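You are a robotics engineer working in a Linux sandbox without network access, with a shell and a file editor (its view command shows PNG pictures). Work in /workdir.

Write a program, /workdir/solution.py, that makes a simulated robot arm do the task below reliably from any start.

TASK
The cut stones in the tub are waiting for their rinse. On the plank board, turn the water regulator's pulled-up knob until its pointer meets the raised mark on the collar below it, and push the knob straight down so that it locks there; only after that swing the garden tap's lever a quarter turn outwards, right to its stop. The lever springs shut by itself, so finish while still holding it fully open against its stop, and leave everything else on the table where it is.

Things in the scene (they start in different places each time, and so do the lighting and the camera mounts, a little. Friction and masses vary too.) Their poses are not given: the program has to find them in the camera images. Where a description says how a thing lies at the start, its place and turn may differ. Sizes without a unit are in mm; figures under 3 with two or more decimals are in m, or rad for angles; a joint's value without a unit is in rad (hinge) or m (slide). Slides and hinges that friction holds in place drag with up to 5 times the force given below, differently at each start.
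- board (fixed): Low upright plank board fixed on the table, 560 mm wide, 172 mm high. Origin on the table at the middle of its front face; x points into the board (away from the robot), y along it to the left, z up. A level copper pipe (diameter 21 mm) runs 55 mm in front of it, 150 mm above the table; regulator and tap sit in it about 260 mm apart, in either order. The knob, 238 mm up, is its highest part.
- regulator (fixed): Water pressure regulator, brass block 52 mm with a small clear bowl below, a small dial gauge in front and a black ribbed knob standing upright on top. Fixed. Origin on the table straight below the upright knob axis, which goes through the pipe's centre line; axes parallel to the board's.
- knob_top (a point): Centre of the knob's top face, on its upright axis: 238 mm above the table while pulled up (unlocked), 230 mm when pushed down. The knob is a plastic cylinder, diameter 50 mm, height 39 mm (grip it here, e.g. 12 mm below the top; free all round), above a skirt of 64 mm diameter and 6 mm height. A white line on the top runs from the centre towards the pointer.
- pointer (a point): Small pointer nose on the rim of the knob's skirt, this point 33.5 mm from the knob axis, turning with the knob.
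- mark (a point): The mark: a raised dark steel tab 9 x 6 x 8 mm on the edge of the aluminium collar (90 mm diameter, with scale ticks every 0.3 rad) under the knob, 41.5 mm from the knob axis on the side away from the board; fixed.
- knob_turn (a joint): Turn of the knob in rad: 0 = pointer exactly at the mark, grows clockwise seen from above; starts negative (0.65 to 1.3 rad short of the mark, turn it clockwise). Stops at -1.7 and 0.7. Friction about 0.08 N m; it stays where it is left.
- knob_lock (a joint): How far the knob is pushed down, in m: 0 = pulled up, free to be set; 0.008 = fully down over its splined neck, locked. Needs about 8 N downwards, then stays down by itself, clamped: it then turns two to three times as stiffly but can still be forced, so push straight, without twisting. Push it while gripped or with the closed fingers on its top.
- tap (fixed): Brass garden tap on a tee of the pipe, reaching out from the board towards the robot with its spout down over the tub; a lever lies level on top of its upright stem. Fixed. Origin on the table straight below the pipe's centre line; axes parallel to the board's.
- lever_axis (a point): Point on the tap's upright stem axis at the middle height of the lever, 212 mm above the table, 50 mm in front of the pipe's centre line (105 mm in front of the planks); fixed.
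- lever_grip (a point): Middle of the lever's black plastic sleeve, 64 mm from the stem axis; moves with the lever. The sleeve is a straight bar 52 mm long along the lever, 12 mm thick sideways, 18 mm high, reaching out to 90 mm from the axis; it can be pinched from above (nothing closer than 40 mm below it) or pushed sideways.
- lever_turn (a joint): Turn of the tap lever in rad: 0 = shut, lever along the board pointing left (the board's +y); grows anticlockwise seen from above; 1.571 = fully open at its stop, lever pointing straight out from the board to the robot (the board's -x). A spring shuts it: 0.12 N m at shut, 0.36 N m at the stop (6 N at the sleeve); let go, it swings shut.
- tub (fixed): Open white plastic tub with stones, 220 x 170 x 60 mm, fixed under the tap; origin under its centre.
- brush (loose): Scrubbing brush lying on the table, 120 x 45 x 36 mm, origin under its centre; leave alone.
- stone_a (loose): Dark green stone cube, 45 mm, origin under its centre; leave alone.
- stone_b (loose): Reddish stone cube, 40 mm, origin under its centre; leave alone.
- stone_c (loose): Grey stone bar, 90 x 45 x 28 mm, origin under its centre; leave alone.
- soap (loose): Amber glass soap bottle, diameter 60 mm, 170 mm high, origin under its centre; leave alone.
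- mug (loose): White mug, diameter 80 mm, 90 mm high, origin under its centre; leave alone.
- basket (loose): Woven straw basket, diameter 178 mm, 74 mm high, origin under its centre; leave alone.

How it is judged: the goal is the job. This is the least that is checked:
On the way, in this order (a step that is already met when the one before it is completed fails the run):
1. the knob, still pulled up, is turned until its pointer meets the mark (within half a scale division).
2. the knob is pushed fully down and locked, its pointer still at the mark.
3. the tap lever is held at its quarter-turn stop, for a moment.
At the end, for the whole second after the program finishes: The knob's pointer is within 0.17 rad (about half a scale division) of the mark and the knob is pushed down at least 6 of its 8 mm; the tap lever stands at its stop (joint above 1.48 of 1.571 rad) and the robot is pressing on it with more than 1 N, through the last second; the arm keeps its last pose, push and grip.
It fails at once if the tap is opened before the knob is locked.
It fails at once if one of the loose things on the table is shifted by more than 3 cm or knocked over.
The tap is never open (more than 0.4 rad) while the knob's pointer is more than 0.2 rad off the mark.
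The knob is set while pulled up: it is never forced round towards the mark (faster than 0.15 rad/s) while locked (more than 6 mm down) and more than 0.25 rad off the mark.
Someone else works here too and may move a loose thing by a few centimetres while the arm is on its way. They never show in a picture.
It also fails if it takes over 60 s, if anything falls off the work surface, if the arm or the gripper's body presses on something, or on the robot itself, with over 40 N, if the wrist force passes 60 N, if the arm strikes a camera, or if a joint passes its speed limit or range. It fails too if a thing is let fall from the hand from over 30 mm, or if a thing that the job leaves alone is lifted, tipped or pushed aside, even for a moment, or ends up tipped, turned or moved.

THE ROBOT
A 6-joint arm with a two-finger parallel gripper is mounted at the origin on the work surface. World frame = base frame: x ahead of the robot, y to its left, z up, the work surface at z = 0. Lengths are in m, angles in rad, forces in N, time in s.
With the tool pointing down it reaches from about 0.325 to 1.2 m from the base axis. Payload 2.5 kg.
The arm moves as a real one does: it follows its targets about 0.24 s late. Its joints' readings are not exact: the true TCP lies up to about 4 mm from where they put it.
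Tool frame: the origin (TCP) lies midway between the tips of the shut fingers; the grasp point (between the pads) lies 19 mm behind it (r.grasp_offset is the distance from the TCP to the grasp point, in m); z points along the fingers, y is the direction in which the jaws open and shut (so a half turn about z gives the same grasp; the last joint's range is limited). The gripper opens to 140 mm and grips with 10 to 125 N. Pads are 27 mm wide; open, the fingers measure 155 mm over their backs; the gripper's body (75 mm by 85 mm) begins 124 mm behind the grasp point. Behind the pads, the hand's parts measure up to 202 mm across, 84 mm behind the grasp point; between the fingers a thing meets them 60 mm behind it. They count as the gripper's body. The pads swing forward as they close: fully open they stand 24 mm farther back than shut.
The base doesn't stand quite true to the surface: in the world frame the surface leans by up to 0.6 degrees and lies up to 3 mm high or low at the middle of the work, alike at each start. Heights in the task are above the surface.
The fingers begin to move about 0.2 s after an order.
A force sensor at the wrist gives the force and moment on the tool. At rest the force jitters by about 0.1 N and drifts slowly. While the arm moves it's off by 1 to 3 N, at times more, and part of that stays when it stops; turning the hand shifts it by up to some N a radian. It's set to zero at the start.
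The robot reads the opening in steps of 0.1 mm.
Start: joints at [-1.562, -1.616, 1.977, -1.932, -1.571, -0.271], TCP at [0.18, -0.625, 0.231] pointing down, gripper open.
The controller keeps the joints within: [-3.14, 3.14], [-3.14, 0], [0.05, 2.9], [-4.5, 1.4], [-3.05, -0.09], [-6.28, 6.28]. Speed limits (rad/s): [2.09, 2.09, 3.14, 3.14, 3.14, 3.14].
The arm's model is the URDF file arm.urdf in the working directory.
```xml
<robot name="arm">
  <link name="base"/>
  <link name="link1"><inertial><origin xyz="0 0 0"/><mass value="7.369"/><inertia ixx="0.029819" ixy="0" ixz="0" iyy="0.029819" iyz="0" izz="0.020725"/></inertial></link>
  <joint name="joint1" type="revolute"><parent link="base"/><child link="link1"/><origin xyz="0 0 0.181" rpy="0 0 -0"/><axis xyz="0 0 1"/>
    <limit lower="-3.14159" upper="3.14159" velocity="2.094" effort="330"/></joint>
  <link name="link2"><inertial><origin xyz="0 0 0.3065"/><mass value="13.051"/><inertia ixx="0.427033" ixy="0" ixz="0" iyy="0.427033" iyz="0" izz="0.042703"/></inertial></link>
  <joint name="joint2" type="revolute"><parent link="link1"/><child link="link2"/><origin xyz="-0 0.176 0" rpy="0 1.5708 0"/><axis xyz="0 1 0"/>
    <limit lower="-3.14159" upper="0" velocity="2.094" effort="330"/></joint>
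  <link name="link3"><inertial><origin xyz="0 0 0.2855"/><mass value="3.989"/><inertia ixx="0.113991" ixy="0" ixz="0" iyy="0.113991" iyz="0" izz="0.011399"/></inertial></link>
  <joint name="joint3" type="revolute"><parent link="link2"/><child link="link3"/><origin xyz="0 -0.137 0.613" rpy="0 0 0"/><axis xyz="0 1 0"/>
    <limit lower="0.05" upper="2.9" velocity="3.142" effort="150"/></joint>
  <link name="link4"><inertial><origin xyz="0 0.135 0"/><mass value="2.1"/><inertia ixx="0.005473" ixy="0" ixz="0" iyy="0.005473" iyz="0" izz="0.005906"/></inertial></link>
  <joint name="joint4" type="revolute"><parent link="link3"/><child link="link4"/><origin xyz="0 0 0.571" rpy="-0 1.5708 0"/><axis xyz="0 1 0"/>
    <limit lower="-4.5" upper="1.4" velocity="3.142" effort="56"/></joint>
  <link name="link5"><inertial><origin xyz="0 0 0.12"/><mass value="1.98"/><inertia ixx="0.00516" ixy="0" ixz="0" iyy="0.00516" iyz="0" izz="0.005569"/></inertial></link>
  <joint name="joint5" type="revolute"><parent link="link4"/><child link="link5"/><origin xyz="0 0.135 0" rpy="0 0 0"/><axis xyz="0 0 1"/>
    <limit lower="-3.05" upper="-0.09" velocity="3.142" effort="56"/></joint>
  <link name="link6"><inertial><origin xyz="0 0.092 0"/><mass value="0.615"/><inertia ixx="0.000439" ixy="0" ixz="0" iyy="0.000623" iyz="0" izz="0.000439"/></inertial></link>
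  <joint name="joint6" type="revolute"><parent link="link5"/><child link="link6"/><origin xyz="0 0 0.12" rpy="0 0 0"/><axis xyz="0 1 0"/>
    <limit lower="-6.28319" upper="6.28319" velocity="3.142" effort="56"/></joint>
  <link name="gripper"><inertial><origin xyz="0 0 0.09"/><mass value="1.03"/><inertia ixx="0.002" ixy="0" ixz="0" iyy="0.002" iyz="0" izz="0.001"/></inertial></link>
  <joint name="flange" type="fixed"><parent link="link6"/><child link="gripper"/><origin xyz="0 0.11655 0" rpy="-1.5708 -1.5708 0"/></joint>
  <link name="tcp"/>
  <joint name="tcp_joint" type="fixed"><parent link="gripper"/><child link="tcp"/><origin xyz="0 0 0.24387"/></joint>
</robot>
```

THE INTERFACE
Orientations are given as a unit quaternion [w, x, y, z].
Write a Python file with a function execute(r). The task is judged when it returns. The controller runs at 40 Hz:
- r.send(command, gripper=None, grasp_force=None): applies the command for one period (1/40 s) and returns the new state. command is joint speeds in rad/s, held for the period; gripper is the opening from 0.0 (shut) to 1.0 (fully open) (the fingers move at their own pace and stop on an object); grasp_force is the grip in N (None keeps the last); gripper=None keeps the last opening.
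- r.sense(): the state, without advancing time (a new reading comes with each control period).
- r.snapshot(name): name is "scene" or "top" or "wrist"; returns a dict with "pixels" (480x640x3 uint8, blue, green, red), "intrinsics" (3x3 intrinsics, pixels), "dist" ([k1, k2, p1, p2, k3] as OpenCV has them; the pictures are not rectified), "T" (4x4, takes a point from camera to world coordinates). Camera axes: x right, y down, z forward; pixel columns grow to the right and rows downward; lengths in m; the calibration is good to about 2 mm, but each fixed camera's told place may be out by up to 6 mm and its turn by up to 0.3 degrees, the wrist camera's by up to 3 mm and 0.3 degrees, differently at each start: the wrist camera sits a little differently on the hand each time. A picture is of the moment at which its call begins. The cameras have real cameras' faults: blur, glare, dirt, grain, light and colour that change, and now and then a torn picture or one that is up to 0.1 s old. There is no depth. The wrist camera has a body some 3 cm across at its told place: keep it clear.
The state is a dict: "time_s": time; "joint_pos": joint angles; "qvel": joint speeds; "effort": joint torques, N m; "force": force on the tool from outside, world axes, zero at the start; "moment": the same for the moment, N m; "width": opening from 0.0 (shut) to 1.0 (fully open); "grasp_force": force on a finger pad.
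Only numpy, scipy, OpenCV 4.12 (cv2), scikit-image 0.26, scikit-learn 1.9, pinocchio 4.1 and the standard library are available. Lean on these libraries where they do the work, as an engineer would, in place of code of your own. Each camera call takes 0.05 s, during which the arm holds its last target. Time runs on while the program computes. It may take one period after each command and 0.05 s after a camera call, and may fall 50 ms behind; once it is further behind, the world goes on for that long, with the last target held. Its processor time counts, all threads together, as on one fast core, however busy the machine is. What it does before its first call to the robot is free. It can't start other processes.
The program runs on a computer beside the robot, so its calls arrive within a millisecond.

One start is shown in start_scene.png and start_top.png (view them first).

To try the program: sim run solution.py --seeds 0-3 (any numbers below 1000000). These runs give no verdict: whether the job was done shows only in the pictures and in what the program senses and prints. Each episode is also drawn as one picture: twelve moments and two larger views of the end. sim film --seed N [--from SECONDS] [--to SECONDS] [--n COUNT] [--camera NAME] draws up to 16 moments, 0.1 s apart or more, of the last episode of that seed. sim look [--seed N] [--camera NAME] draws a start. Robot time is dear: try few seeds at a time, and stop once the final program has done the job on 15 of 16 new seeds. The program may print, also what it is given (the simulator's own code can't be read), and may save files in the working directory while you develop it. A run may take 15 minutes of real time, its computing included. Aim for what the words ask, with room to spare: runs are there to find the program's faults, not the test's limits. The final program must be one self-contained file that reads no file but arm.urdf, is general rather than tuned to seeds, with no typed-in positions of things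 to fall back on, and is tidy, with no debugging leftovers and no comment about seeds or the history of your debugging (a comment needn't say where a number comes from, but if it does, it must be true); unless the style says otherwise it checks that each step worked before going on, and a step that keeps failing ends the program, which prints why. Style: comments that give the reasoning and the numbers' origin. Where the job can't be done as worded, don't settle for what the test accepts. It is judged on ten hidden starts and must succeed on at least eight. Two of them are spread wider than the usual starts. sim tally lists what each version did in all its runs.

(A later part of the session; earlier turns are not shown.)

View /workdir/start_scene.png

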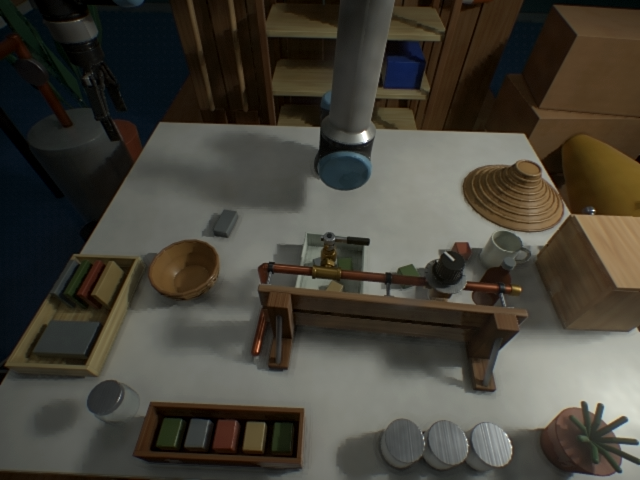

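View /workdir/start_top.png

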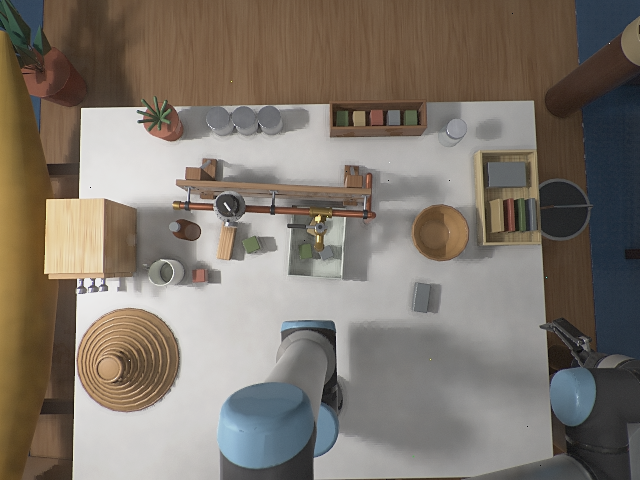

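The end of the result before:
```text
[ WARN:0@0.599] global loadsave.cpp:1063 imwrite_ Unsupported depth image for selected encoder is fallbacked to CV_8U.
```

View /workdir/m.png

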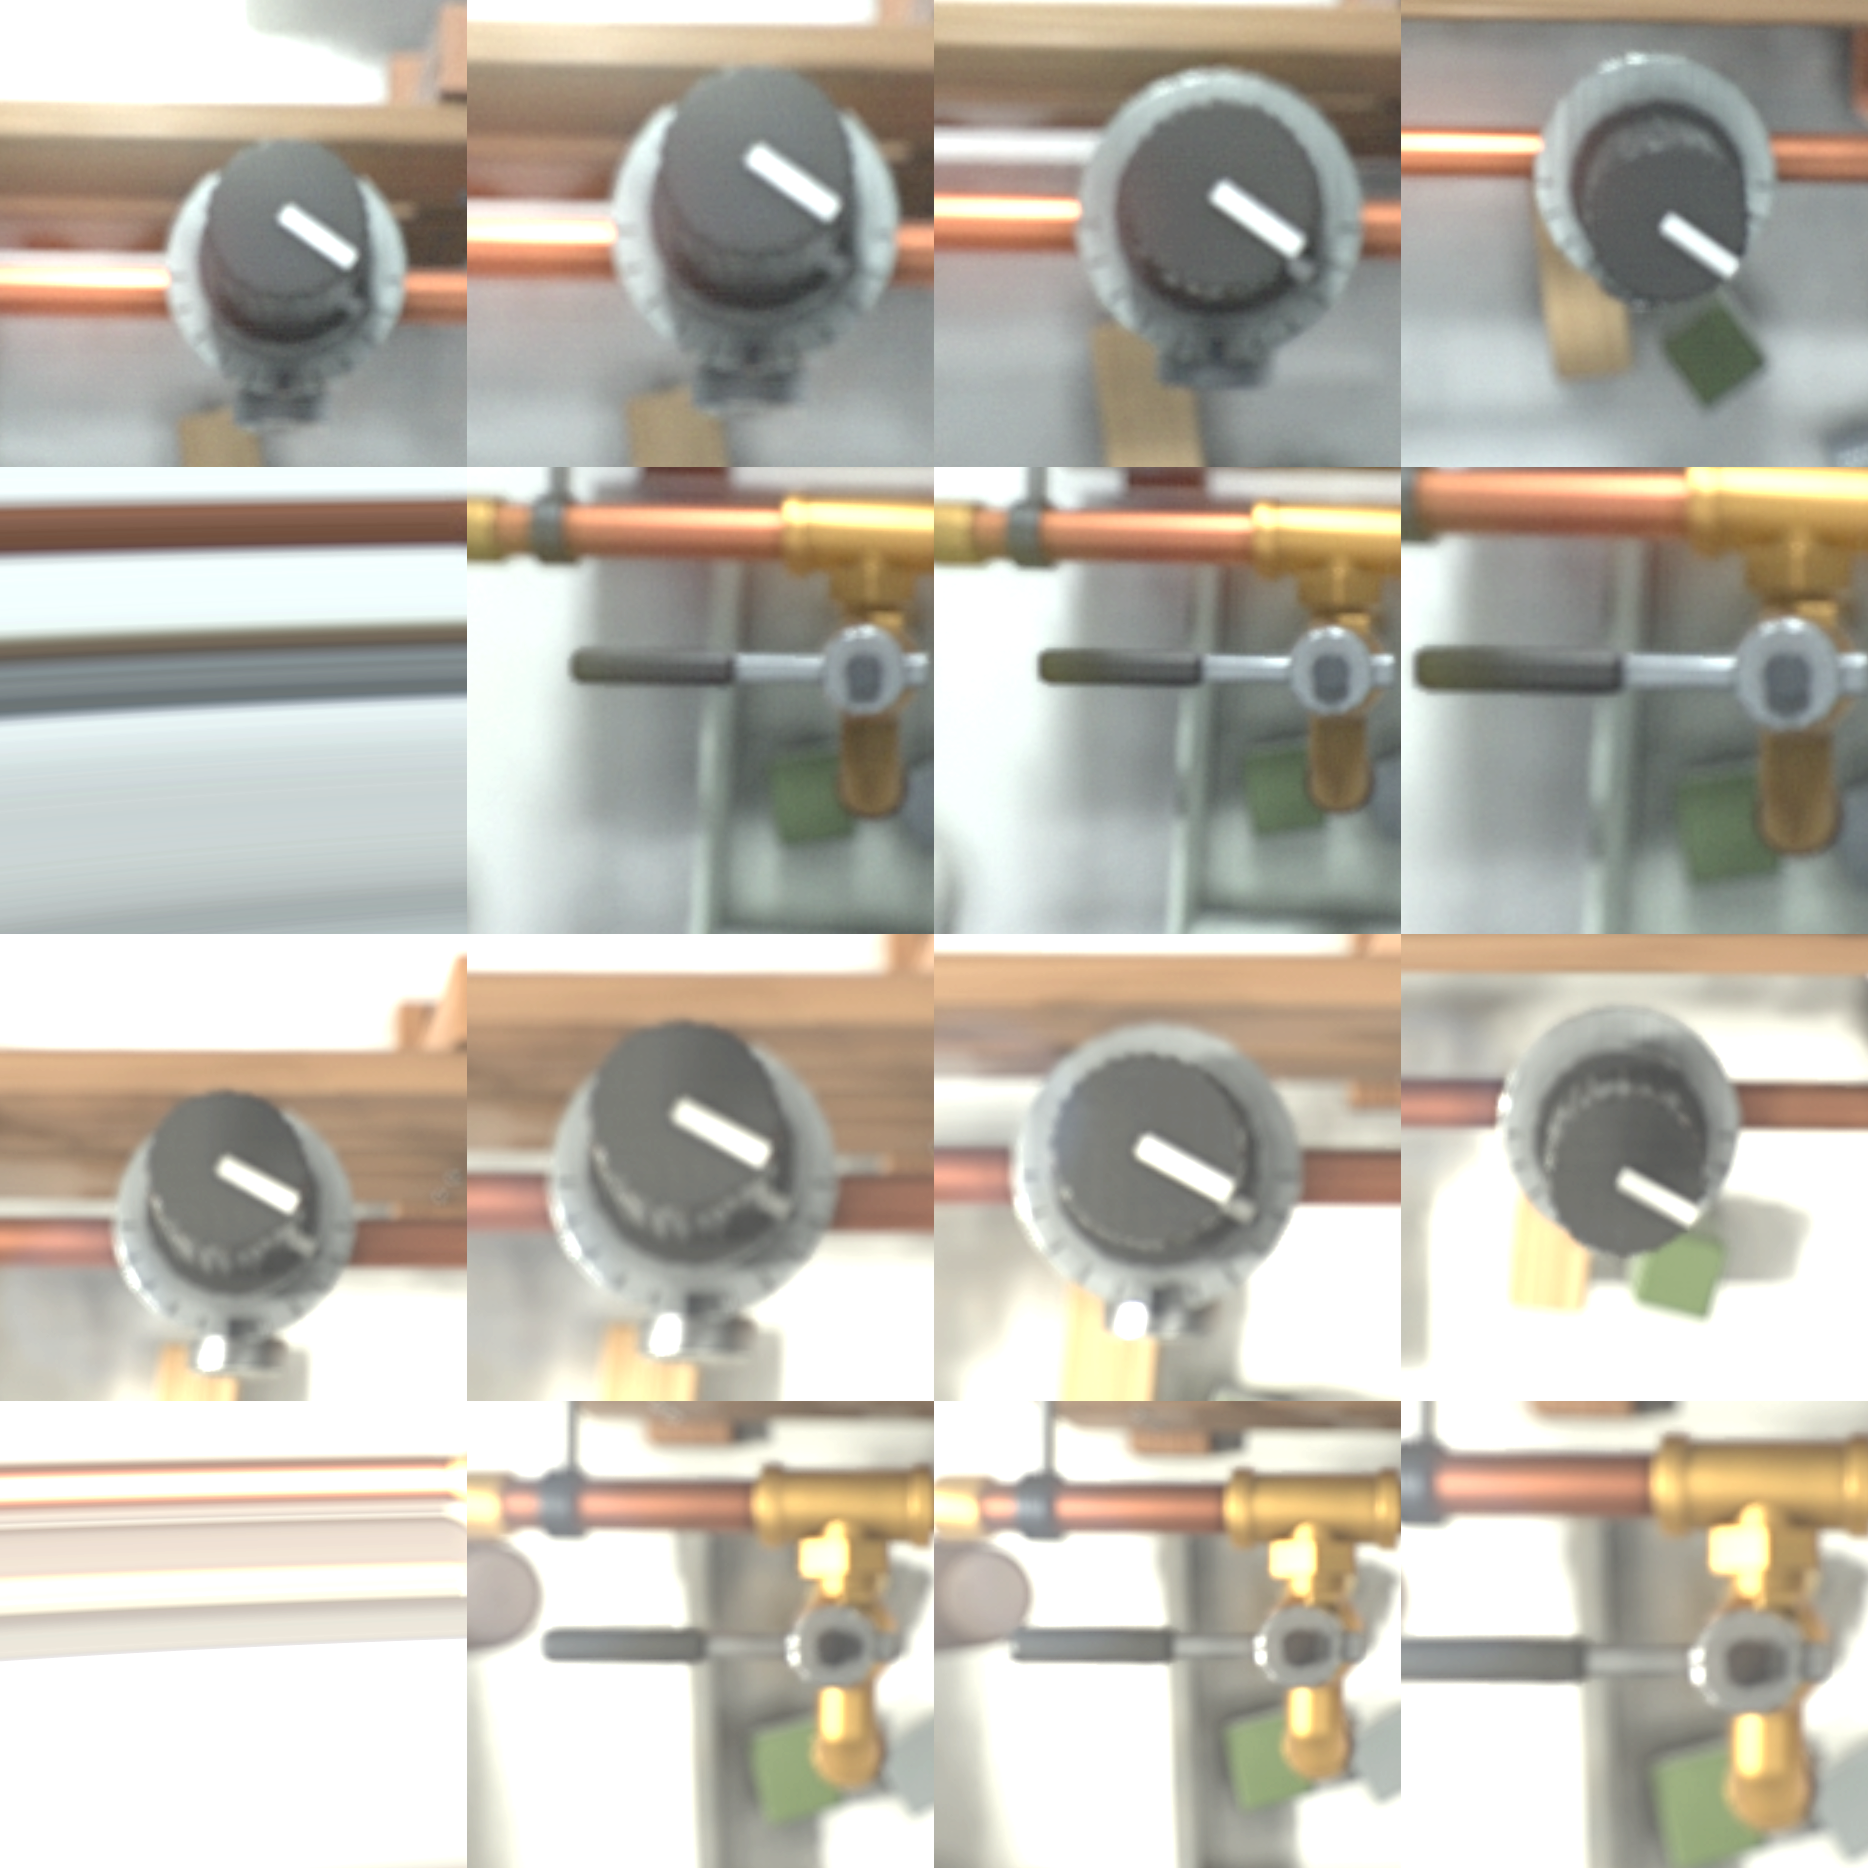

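```bash
cd /workdir; cat > solution.py <<'E'
"""Set and lock the regulator's knob, then swing the tap open and hold it.

The top camera finds the pipe, knob and tap to about a centimetre; the wrist
camera then measures each from close by. Every contact is made under force
feedback. The hand points down throughout, so a pose is [x, y, z, heading],
the heading being that of the tool's x axis (the side the wrist camera is on).
"""
import cv2
import numpy as np
import pinocchio as pin
from scipy import ndimage, optimize, special

cv2.setNumThreads(1)

DT = 1 / 40
LAG = 0.24
FULL_OPENING = 0.140

# Sizes from the task description.
PIPE_Z = 0.150
KNOB_Z = 0.238
KNOB_RADIUS = 0.025
LOCK_TRAVEL = 0.008
TAP_SPACING = 0.260
STEM_OUT = 0.050
LEVER_Z = 0.212
GRIP_RADIUS = 0.064
SLEEVE_FROM, SLEEVE_TO = 0.038, 0.090
SLEEVE_WIDTH, SLEEVE_HEIGHT = 0.012, 0.018

# Sizes measured in wrist pictures.
LINE_MIDDLE, LINE_LENGTH, LINE_WIDTH = 0.011, 0.026, 0.006
HUB_RADIUS = 0.013

TRAVEL_Z = 0.35
HOVER = 0.03

GIVE = 1e-4


class Failure(Exception):
    """A step did not work."""


def unit(angle):
    return np.array([np.cos(angle), np.sin(angle)])


def rotation(angle):
    return np.column_stack([unit(angle), unit(angle + np.pi / 2)])


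def wrap(angle):
    return (angle + np.pi) % (2 * np.pi) - np.pi


def ease(seconds):
    """Progress from 0 to 1, one value per period, starting and ending at rest."""
    t = np.linspace(0, 1, int(seconds / DT) + 1)[1:]
    return t * t * (3 - 2 * t)


def attempt(step, *args, tries=3):
    for left in reversed(range(tries)):
        try:
            return step(*args)
        except Failure as why:
            if not left:
                raise
            print(f"trying again: {why}")


# ---------------------------------------------------------------- the arm

class Arm:
    def __init__(self, r):
        self.r = r
        self.model = pin.buildModelFromUrdf("arm.urdf")
        self.data = self.model.createData()
        self.tcp = self.model.getFrameId("tcp")
        self.state = r.sense()
        self.q = np.array(self.state["joint_pos"])
        start = self.frame(self.q)
        self.target = np.r_[start[:3, 3], np.arctan2(start[1, 0], start[0, 0])]
        self.zero = np.zeros(4)

    def frame(self, q):
        pin.framesForwardKinematics(self.model, self.data, np.asarray(q))
        return self.data.oMf[self.tcp].homogeneous

    def joints_for(self, pose):
        """Newton steps from the present target, which keeps the arm's posture."""
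        c, s = unit(pose[3])
        down = np.array([[c, s, 0], [s, -c, 0], [0, 0, -1]])
        q = self.q
        for _ in range(3):
            T = self.frame(q)
            error = np.r_[pose[:3] - T[:3, 3], pin.log3(down @ T[:3, :3].T)]
            J = pin.computeFrameJacobian(self.model, self.data, q, self.tcp, pin.LOCAL_WORLD_ALIGNED)
            q = q + np.linalg.solve(J, error)
        if np.any(q < self.model.lowerPositionLimit + 0.02) or np.any(q > self.model.upperPositionLimit - 0.02):
            raise Failure(f"pose {np.round(pose, 3)} is out of reach")
        return q

    @property
    def pose(self):
        """Where the joint readings put the hand; it trails the target."""
        T = self.frame(self.state["joint_pos"])
        return np.r_[T[:3, 3], self.target[3] + wrap(np.arctan2(T[1, 0], T[0, 0]) - self.target[3])]

    @property
    def load(self):
        """Force on the hand and moment about its axis, since the last tare."""
        return np.r_[self.state["force"], self.state["moment"][2]] - self.zero

    @property
    def opening(self):
        return self.state["width"] * FULL_OPENING

    def step(self, pose=None, opening=None, grip=None):
        pose = self.target if pose is None else np.array(pose)
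        speed = np.clip((self.joints_for(pose) - self.q) / DT, -1.8, 1.8)
        self.target, self.q = pose, self.q + speed * DT
        self.state = self.r.send(speed, None if opening is None else opening / FULL_OPENING, grip)

    def wait(self, seconds):
        for _ in range(round(seconds / DT)):
            self.step()

    def tare(self):
        self.wait(0.4)
        loads = []
        for _ in range(6):
            self.step()
            loads.append(self.load)
        self.zero = self.zero + np.mean(loads, axis=0)

    def move(self, xy, z, heading, speed=0.3, guard=25.0):
        def polar(p):
            return np.r_[np.hypot(p[0], p[1]), np.arctan2(p[1], p[0]), p[2:]]

        goal = np.r_[xy, z, heading]
        seconds = 1.5 * max(np.linalg.norm((goal - self.target)[:3]) / speed,
                            abs(heading - self.target[3]) / 1.3, 0.3)
        a, b = polar(self.target), polar(goal)
        for s in ease(seconds):
            radius, bearing, *rest = a + s * (b - a)
            self.step(np.r_[radius * unit(bearing), rest])
            if guard and np.linalg.norm(self.load[:3]) > guard:
                self.step(self.pose)
                raise Failure("the hand met something on its way")

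    def lift(self, z):
        self.move(self.target[:2], z, self.target[3], speed=0.15, guard=None)

    def give(self, deadband=1.5):
        """This period's shift of the hand that eases the force on it."""
        force = self.load[:3]
        return np.r_[GIVE * DT * (force - np.clip(force, -deadband, deadband)), 0]

    def fingers(self, opening, grip=None):
        """Work the fingers until they stand still, yielding to what they meet."""
        self.step(opening=opening, grip=grip)
        seen = []
        while len(seen) < 3 / DT and (len(seen) < 0.5 / DT or np.ptp(seen[-6:]) > 0.00025):
            self.step(self.target + self.give())
            seen.append(self.opening)

    def picture(self, camera):
        """Median of three pictures at rest, against grain and torn or stale frames."""
        shots = [self.r.snapshot(camera) for _ in range(3)]
        a, b, c = (shot["pixels"] for shot in shots)
        median = np.maximum(np.minimum(a, b), np.minimum(np.maximum(a, b), c))
        self.step()
        return View(shots[-1], median)


# ---------------------------------------------------------------- seeing

class View:
    def __init__(self, shot, pixels):
        self.pixels = pixels.astype(np.float32)
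        self.T, self.K, self.dist = (np.asarray(shot[k], float) for k in ("T", "intrinsics", "dist"))
        self.eye = self.T[:3, 3]

    def sample(self, image, xy, z):
        """Values of an image of this view at a 2-D array of points in a level plane."""
        # Written out because cv2.projectPoints also builds Jacobians, too slow for whole maps.
        R = self.T[:3, :3]
        p = (xy - self.eye[:2]) @ R[:2] + (z - self.eye[2]) * R[2]
        x, y = p[..., 0] / p[..., 2], p[..., 1] / p[..., 2]
        if self.dist.any():
            k1, k2, p1, p2, k3 = self.dist
            r2 = x * x + y * y
            radial = 1 + r2 * (k1 + r2 * (k2 + r2 * k3))
            x, y = (x * radial + 2 * p1 * x * y + p2 * (r2 + 2 * x * x),
                    y * radial + 2 * p2 * x * y + p1 * (r2 + 2 * y * y))
        u, v = self.K[0, 0] * x + self.K[0, 2], self.K[1, 1] * y + self.K[1, 2]
        return cv2.remap(image, np.float32(u), np.float32(v), cv2.INTER_LINEAR, borderMode=cv2.BORDER_REPLICATE)


def grid(origin, yaw, xs, ys):
    """World points of a grid turned by yaw: rows step along its x, columns along its y."""
    return origin + np.stack(np.meshgrid(xs, ys, indexing="ij"), axis=-1) @ rotation(yaw).T


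def peak(score):
    return np.unravel_index(np.argmax(score), score.shape)


def find_pipe(view, red):
    """The board's yaw and a point near the pipe's middle."""
    cell = 0.004
    xs, ys = np.arange(-0.4, 0.4, cell), np.arange(-0.6, 0.6, 3 * cell)
    ahead = np.array([0.65, 0.0])

    def best_at(yaw):
        points = grid(ahead, yaw, xs, ys)
        line = cv2.blur(view.sample(red, points, PIPE_Z), (44, 3))
        front, back, board = (np.roll(line, -round(d / cell), axis=0) for d in (-0.02, 0.02, 0.064))
        score = np.minimum(line - front, 1.5 * (line - back)) + 0.5 * np.minimum(board, line)
        return score.max(), yaw, points[peak(score)]

    rough = max(map(best_at, np.arange(-1.2, 1.2, 0.03)), key=lambda found: found[0])[1]
    score, yaw, middle = max(map(best_at, rough + np.linspace(-0.03, 0.03, 13)), key=lambda found: found[0])
    if score < 0.1:
        raise Failure("no copper pipe in the top picture")
    return yaw, middle


def survey(arm):
    """The board's yaw and rough places of the knob's axis and the tap's stem."""
    view = arm.picture("top")
    logs = np.log(cv2.GaussianBlur(view.pixels, (0, 0), 0.7) + 8)
    b, g, r = cv2.split(logs - np.median(logs[120:360:4, 160:480:4], axis=(0, 1)))
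    red, brass, light = np.clip(r - g, 0, 0.5), 2 * g - b - r, (r + g + b) / 3
    yaw, middle = find_pipe(view, red)
    ys = np.arange(-0.26, 0.26, 0.002)
    pipe = grid(middle, yaw, [0], ys)[0]

    def ring(image, z, inner, outer):
        offsets = [radius * unit(a) for radius in np.linspace(inner, outer, 3) for a in np.arange(0, 2 * np.pi, 0.3)]
        return view.sample(image, pipe[:, None] + offsets, z)

    def brass_bar(x_from, x_to, width):
        strip = view.sample(brass, grid(middle, yaw, np.linspace(x_from, x_to, 15), ys), PIPE_Z)
        return ndimage.uniform_filter1d(strip.mean(axis=0), round(width / 0.002))

    knob_score = (np.median(ring(light, 0.195, 0.036, 0.041), axis=1)
                  - np.percentile(ring(light, KNOB_Z, 0.010, 0.020), 70, axis=1)
                  - 3 * ring(red, KNOB_Z, 0.005, 0.030).mean(axis=1))
    k = np.argmax(knob_score)
    tap_score = brass_bar(-0.008, 0.008, 0.06) + brass_bar(-0.11, -0.015, 0.02)
    tap_score[np.abs(np.abs(ys - ys[k]) - TAP_SPACING) > 0.09] = 0
    t = np.argmax(tap_score)
    if knob_score[k] < 0 or tap_score[t] < 0.08:
        raise Failure("no knob or no tap on the pipe in the top picture")
    return yaw, pipe[k], pipe[t] - STEM_OUT * unit(yaw)


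def find_knob(view, near, z, yaw):
    """Centre of the knob's top, taken to be at height z, and the knob's turn from the mark."""
    grey = view.pixels.mean(axis=2)
    mark = yaw + np.pi

    def line(points, turn, blur):
        local = points @ rotation(mark - turn) - [LINE_MIDDLE, 0]
        return special.expit((np.array([LINE_LENGTH, LINE_WIDTH]) / 2 - np.abs(local)) / blur).prod(axis=-1)

    reach = 22
    span = np.arange(-reach - 30, reach + 31) * 0.001
    points = grid(near, 0, span, span)
    image = view.sample(grey, points, z)
    face = grid(0, 0, span[30:-30], span[30:-30])
    inside = np.linalg.norm(face, axis=-1) < reach * 0.001
    turns = np.arange(-1.8, 0.8, 0.1)
    scores = np.nan_to_num([cv2.matchTemplate(image, np.float32(line(face, turn, 0.0007)), cv2.TM_CCOEFF_NORMED,
                                              mask=np.float32(inside)) for turn in turns], posinf=0)
    k, i, j = peak(scores)
    if scores[k, i, j] < 0.7:
        raise Failure("no white line on a dark knob in the wrist picture")

    rough = points[i + reach, j + reach]
    span = np.arange(-0.03, 0.03, 0.0006)
    face = grid(0, 0, span, span)
    inside = (line(face, turns[k], 0.002) > 0.08) & (np.linalg.norm(face, axis=-1) < KNOB_RADIUS - 0.001)
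    seen, face = view.sample(grey, rough + face, z)[inside], face[inside]

    def misfit(p):
        basis = np.column_stack([line(face - p[:2], p[2], p[3]), np.ones(len(face)), face])
        return basis @ np.linalg.lstsq(basis, seen, rcond=None)[0] - seen

    fit = optimize.least_squares(misfit, [0, 0, turns[k], 0.0006], x_scale=[1e-3, 1e-3, 0.05, 1e-4], max_nfev=12).x
    return rough + fit[:2], fit[2]


def find_stem(view, near, lever_z, yaw):
    """The tap's stem, from the outline of the shut lever's sleeve and hub."""
    cell, reach = 0.0005, 0.025
    xs, ys = np.arange(-0.05, 0.05, cell), np.arange(-0.05, 0.13, cell)
    points = grid(near, yaw, xs, ys)
    image = cv2.GaussianBlur(np.log(view.sample(view.pixels, points, lever_z + SLEEVE_HEIGHT / 2) + 15), (0, 0), 1.2)
    slope = np.stack(np.gradient(image.mean(axis=2)), axis=-1)
    slope /= np.linalg.norm(slope, axis=-1, keepdims=True) + 0.02
    first, size = round((0.05 - reach) / cell), round(2 * reach / cell)

    def edge(x, y, normal):
        i, j = first + round(x / cell), first + round(y / cell)
        return slope[i:i + size, j:j + size] @ normal

    half = SLEEVE_WIDTH / 2
    sides = np.mean([edge(s * half, y, [s, 0]) for s in (-1, 1)
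                     for y in np.linspace(SLEEVE_FROM + 0.003, SLEEVE_TO - 0.005, 12)], axis=0)
    ends = np.mean([edge(x, y, [0, s]) for y, s in ((SLEEVE_FROM, -1), (SLEEVE_TO, 1))
                    for x in (-0.003, 0, 0.003)], axis=0)
    hub = np.mean([np.abs(edge(*HUB_RADIUS * unit(a), unit(a))) for a in np.arange(0, 2 * np.pi, np.pi / 12)], axis=0)
    score = 0.4 * sides + 0.25 * ends + 0.35 * hub
    i, j = peak(score)
    if score[i, j] < 0.35:
        raise Failure("no lever in the wrist picture")
    return points[first + i, first + j]


# ---------------------------------------------------------------- the job

class Job:
    def __init__(self, arm):
        self.arm = arm
        self.yaw, self.knob, self.stem = attempt(survey, arm)
        self.knob_z = KNOB_Z
        self.camera = (np.linalg.inv(arm.frame(arm.q)) @ arm.r.snapshot("wrist")["T"])[:2, 3] * [1, -1]
        self.camera_error = np.zeros(2)

    def look(self, xy, z, heading):
        self.arm.move(xy, z, heading, speed=0.45)
        self.arm.wait(0.5)
        return self.arm.picture("wrist")

    def look_straight_down(self, xy, heading):
        return self.look(xy - rotation(heading) @ self.camera, self.knob_z + HOVER, heading)

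    def measure_knob(self):
        arm, yaw = self.arm, self.yaw
        arm.lift(TRAVEL_Z)
        arm.move(self.knob - rotation(yaw - np.pi) @ self.camera, TRAVEL_Z, yaw - np.pi, speed=0.5)
        first, _ = find_knob(self.look_straight_down(self.knob, yaw - np.pi), self.knob, KNOB_Z, yaw)
        above = self.look_straight_down(first, yaw)
        second, _ = find_knob(above, first, KNOB_Z, yaw)
        centre = (first + second) / 2
        aside = self.look(centre, KNOB_Z + HOVER, yaw)
        third, turn = find_knob(aside, centre, KNOB_Z, yaw)
        lean = [(view.eye[:2] - p) / (view.eye[2] - KNOB_Z) for view, p in ((above, second), (aside, third))]
        rise = np.linalg.lstsq((lean[0] - lean[1])[:, None], third - second, rcond=None)[0][0]
        if np.linalg.norm(second - centre) > 0.008 or abs(rise) > 0.015:
            raise Failure("the wrist pictures disagree on where the knob is")
        self.knob, self.knob_z, self.turn = centre, KNOB_Z + rise, turn
        self.camera_error = (second - centre) @ rotation(yaw)
        print(f"knob at {np.round(centre, 4)}, top at {self.knob_z:.4f}, turn {turn:.3f}")

    def read_turn(self):
        view = self.look(self.knob, self.knob_z + HOVER, self.arm.target[3])
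        self.turn = find_knob(view, self.knob, self.knob_z, self.yaw)[1]

    def pinch(self, xy, z, heading, thickness, grip):
        arm = self.arm
        arm.step(opening=thickness + 0.03)
        arm.move(xy, self.knob_z + HOVER, heading)
        arm.tare()
        arm.move(xy, z, heading, speed=0.05, guard=8.0)
        arm.tare()
        arm.fingers(0.0, grip=10)
        arm.fingers(0.0, grip=grip)
        if abs(arm.opening - thickness) > 0.006:
            raise Failure(f"the fingers shut to {arm.opening:.4f} m on a thing {thickness} m thick")

    def let_go(self, thickness):
        self.arm.fingers(thickness + 0.03)
        self.arm.lift(self.knob_z + HOVER)

    def set_knob(self):
        arm = self.arm
        try:
            self.pinch(self.knob, self.knob_z - 0.027, self.yaw, 2 * KNOB_RADIUS, grip=30)
            for ds in np.diff(ease(0.6 + 2 * abs(self.turn)), prepend=0):
                arm.step(arm.target + arm.give() + [0, 0, 0, ds * self.turn])
            arm.wait(2 * LAG)
        finally:
            self.let_go(2 * KNOB_RADIUS)
        attempt(self.read_turn)
        print(f"pointer {self.turn:+.3f} rad from the mark")
        if abs(self.turn) > 0.06:
            raise Failure("the pointer is not at the mark")

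    def lock_knob(self):
        arm = self.arm
        arm.fingers(0.0, grip=60)
        arm.move(self.knob, self.knob_z + 0.006, arm.target[3], speed=0.05, guard=6.0)
        arm.tare()
        for _ in range(round(8 / DT)):
            if arm.load[2] > 40:
                break
            arm.step(arm.target - [0, 0, min(0.003, GIVE * (48 - arm.load[2])) * DT, 0])
        arm.lift(self.knob_z + HOVER)
        arm.fingers(0.08)
        attempt(self.read_turn)
        print(f"pointer {self.turn:+.3f} rad from the mark")

    def measure_tap(self):
        heading = self.yaw - np.pi / 2
        self.lever_z = LEVER_Z + self.knob_z - KNOB_Z
        view = self.look_straight_down(self.stem - 0.03 * unit(heading), heading)
        self.stem = find_stem(view, self.stem, self.lever_z, self.yaw) - rotation(heading) @ self.camera_error
        print("stem", self.stem, (self.stem - self.knob) @ rotation(self.yaw))

    def open_tap(self):
        arm = self.arm
        shut = self.yaw - np.pi / 2
        self.pinch(self.stem - GRIP_RADIUS * unit(shut), self.lever_z - 0.014, shut, SLEEVE_WIDTH, grip=25)

        def swing(angle):
            pose = arm.target
            radial = unit(pose[3])
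            give = arm.give()
            give[:2] = radial * (radial @ give[:2])
            arm.step(np.r_[self.stem + rotation(angle) @ (pose[:2] - self.stem), pose[2], pose[3] + angle] + give)

        def torque():
            (x, y), (fx, fy, _, mz) = arm.pose[:2] - self.stem, arm.load
            return -(x * fy - y * fx + mz)

        for ds in np.diff(ease(3.5), prepend=0):
            swing(1.45 * ds)
        arm.wait(0.5)
        free = torque()
        for _ in range(round(5 / DT)):
            if torque() > free + 0.7:
                break
            swing(0.06 * DT)
        arm.wait(1.0)
        print("lever", arm.pose[3] - shut, free, torque())


def execute(r):
    try:
        job = Job(Arm(r))
        attempt(job.measure_knob, tries=2)
        attempt(job.set_knob)
        attempt(job.lock_knob, tries=2)
        attempt(job.measure_tap)
        attempt(job.open_tap, tries=2)
    except Failure as why:
        print(f"stopped: {why}")
E
cat > devtail.py <<'E'

import pickle, time as _t
_LOG=[];_V=[];_EV=[]
_step=Arm.step
def step(s,*a,**k):
    _step(s,*a,**k);st=s.state
    _LOG.append(np.r_[st['time_s'],s.target,s.pose,s.load,s.opening,st['grasp_force']])
Arm.step=step
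_pic=Arm.picture
def pic(s,c):
    v=_pic(s,c);_V.append(dict(pixels=np.uint8(v.pixels),T=v.T,intrinsics=v.K,dist=v.dist,t=s.state['time_s'],cam=c));return v
Arm.picture=pic
_J=[]
def _w(n):
    f=getattr(Job,n)
    def g(s,*a):
        _J[:]=[s];_EV.append((n,s.arm.state['time_s']));return f(s,*a)
    setattr(Job,n,g)
for n in ('measure_knob','set_knob','lock_knob','measure_tap','open_tap'):_w(n)
_ex=execute
def execute(r):
    try:_ex(r)
    finally:
        j=_J[0];fin=r.snapshot('wrist');top=r.snapshot('top')
        name='d/r_%d.pkl'%(_t.time()*1000)
        pickle.dump(dict(log=np.array(_LOG),V=_V,ev=_EV,fin=fin,top=top,job={k:v for k,v in j.__dict__.items() if k!='arm'}),open(name,'wb'))
        print(name,[(n,round(t,1)) for n,t in _EV],'camerr',j.camera_error.round(4),'yaw',round(j.yaw,3))
E
cat > t3.py <<'E'
from solution import *
import pickle,glob,time
for f in sorted(glob.glob('d/p2_*')):
    D=pickle.load(open(f,'rb'));S=D['S']
    class A:
        def picture(s,c):return View(D['top'],D['top']['pixels'])
    t=time.time();print(survey(A()),time.time()-t)
    for s in S[:4]:
        t=time.time();print(find_knob(View(s,s['pixels']),D['k'],.238,D['yaw']),time.time()-t)
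    for s in S[4:]:
        t=time.time();print(find_stem(View(s,s['pixels']),D['t'],.212,D['yaw']),time.time()-t)
E
python3 t3.py; python3 -c "import matplotlib"
```

```text
(np.float64(0.17500000000000127), array([ 0.56732824, -0.15272649]), array([0.47003807, 0.11035263])) 0.07221484184265137
(array([ 0.57846511, -0.16623566]), np.float64(-0.949532479479419)) 0.07914972305297852
(array([ 0.57806588, -0.16584742]), np.float64(-0.9526615001739025)) 0.07532119750976562
(array([ 0.57851657, -0.16514288]), np.float64(-0.9494929716630626)) 0.07634854316711426
(array([ 0.57436478, -0.16081065]), np.float64(-0.951711382248314)) 0.07448053359985352
[0.48308498 0.10176136] 0.00851130485534668
[0.48299546 0.10225328] 0.006616115570068359
(np.float64(-0.134999999999999), array([ 0.59509476, -0.07731374]), array([0.58108153, 0.19101373])) 0.06966662406921387
(array([ 0.59278451, -0.08034822]), np.float64(-1.070757143418008)) 0.07940363883972168
(array([ 0.59244226, -0.08033592]), np.float64(-1.0705577665555384)) 0.07355475425720215
(array([ 0.593302  , -0.07957105]), np.float64(-1.071343028819128)) 0.07333207130432129
(array([ 0.58861352, -0.07963136]), np.float64(-1.0719786091969135)) 0.07371115684509277
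[0.57596332 0.18766745] 0.008519411087036133
[0.57638866 0.18710257] 0.010046958923339844
Traceback (most recent call last):
  File "<string>", line 1, in <module>
    import matplotlib
ModuleNotFoundError: No module named 'matplotlib'
```

```bash
cd /workdir; python3 - <<'E'
s=open('solution.py').read()
s=s.replace("        self.knob, self.knob_z, self.turn =","        self.stem = self.stem + centre - self.knob\n        self.knob, self.knob_z, self.turn =")
open('solution.py','w').write(s)
E
cat > plot.py <<'E'
import sys,glob,pickle,numpy as np,cv2
fs=sorted(glob.glob('d/r_*'))
f=fs[int(sys.argv[1])];D=pickle.load(open(f,'rb'));L=D['log'];t0,t1=float(sys.argv[2]),float(sys.argv[3])
L=L[(L[:,0]>=t0)&(L[:,0]<=t1)];W,H=1500,190
def panel(ys,name):
    im=np.full((H,W,3),255,np.uint8);lo=min(y.min() for y in ys);hi=max(y.max() for y in ys)+1e-9
    X=lambda t:60+(t-L[0,0])/(L[-1,0]-L[0,0])*(W-70)
    for t in range(int(L[0,0])+1,int(L[-1,0])+1):
        cv2.line(im,(int(X(t)),0),(int(X(t)),H),(230,230,230));cv2.putText(im,str(t),(int(X(t)),H-2),0,.35,(0,0,0))
    for v in np.linspace(lo,hi,5):
        y=int(H-15-(v-lo)/(hi-lo)*(H-30));cv2.line(im,(60,y),(W,y),(230,230,230));cv2.putText(im,'%.3g'%v,(0,y),0,.4,(0,0,0))
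    for y,c in zip(ys,[(0,0,255),(0,150,0),(255,0,0)]):
        cv2.polylines(im,[np.int32(np.c_[X(L[:,0]),H-15-(y-lo)/(hi-lo)*(H-30)])],False,c)
    cv2.putText(im,name,(70,14),0,.5,(0,0,0));return im
cv2.imwrite('m.png',np.vstack([panel([L[:,3]*1e3,L[:,7]*1e3],'z'),panel([L[:,4],L[:,8]],'head'),panel([L[:,9],L[:,10],L[:,11]],'F'),panel([L[:,12]],'Mz'),panel([L[:,13]*1e3,L[:,14]],'open,grip')]))
E
cat solution.py devtail.py > dev.py; sim run dev.py --seeds 1; python3 plot.py -1 10 60
```

View /workdir/m.png

```text
seed 1: ran (45.12 s, 0.12 s of it while the program computed)
  peaks (forces smoothed over 0.04 s; joint_speed as a share of its limit): {'wrist_N': 45.1, 'joint_speed': 0.57}
  printed:
    knob at [ 0.5762 -0.1635], top at 0.2339, turn -0.954
    pointer -0.016 rad from the mark
    pointer -0.009 rad from the mark
    stem [0.48092986 0.10042656] [-0.04785448  0.27644333]
    lever 1.592609249580951 0.4251760195056482 1.7119482103597217
    d/r_1799222967742.pkl [('measure_knob', 0.2), ('set_knob', 10.0), ('lock_knob', 19.5), ('measure_tap', 29.7), ('open_tap', 31.6)] camerr [-0.0021  0.0019] yaw 0.175
seed 1 drawn, picture: /workdir/pics/film_4_1.png
1 run
```

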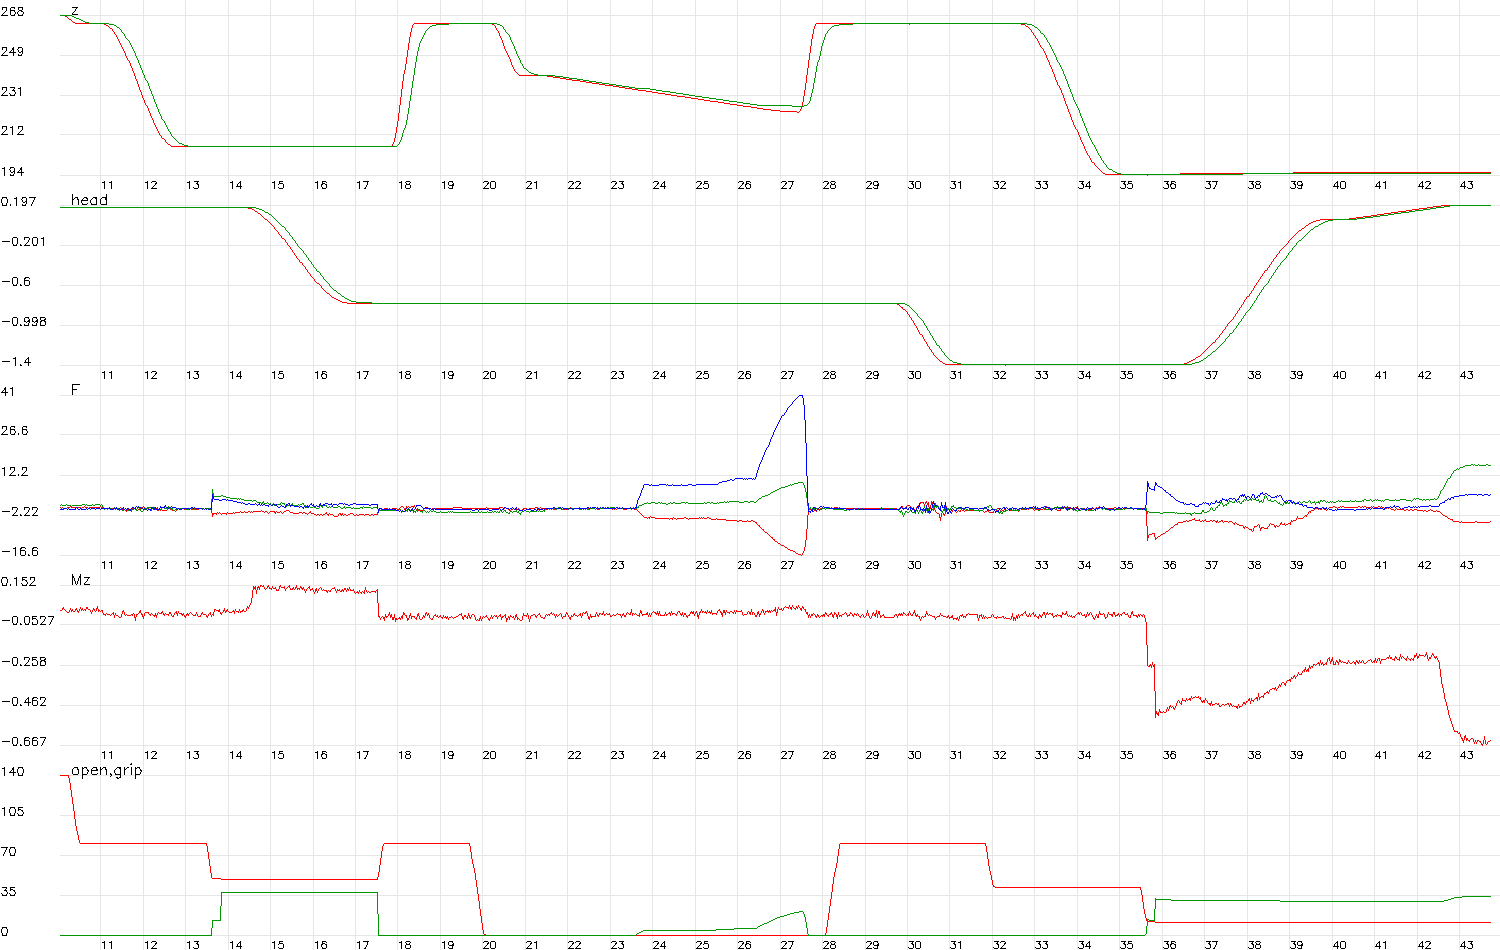

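View /workdir/pics/film_4_1.png

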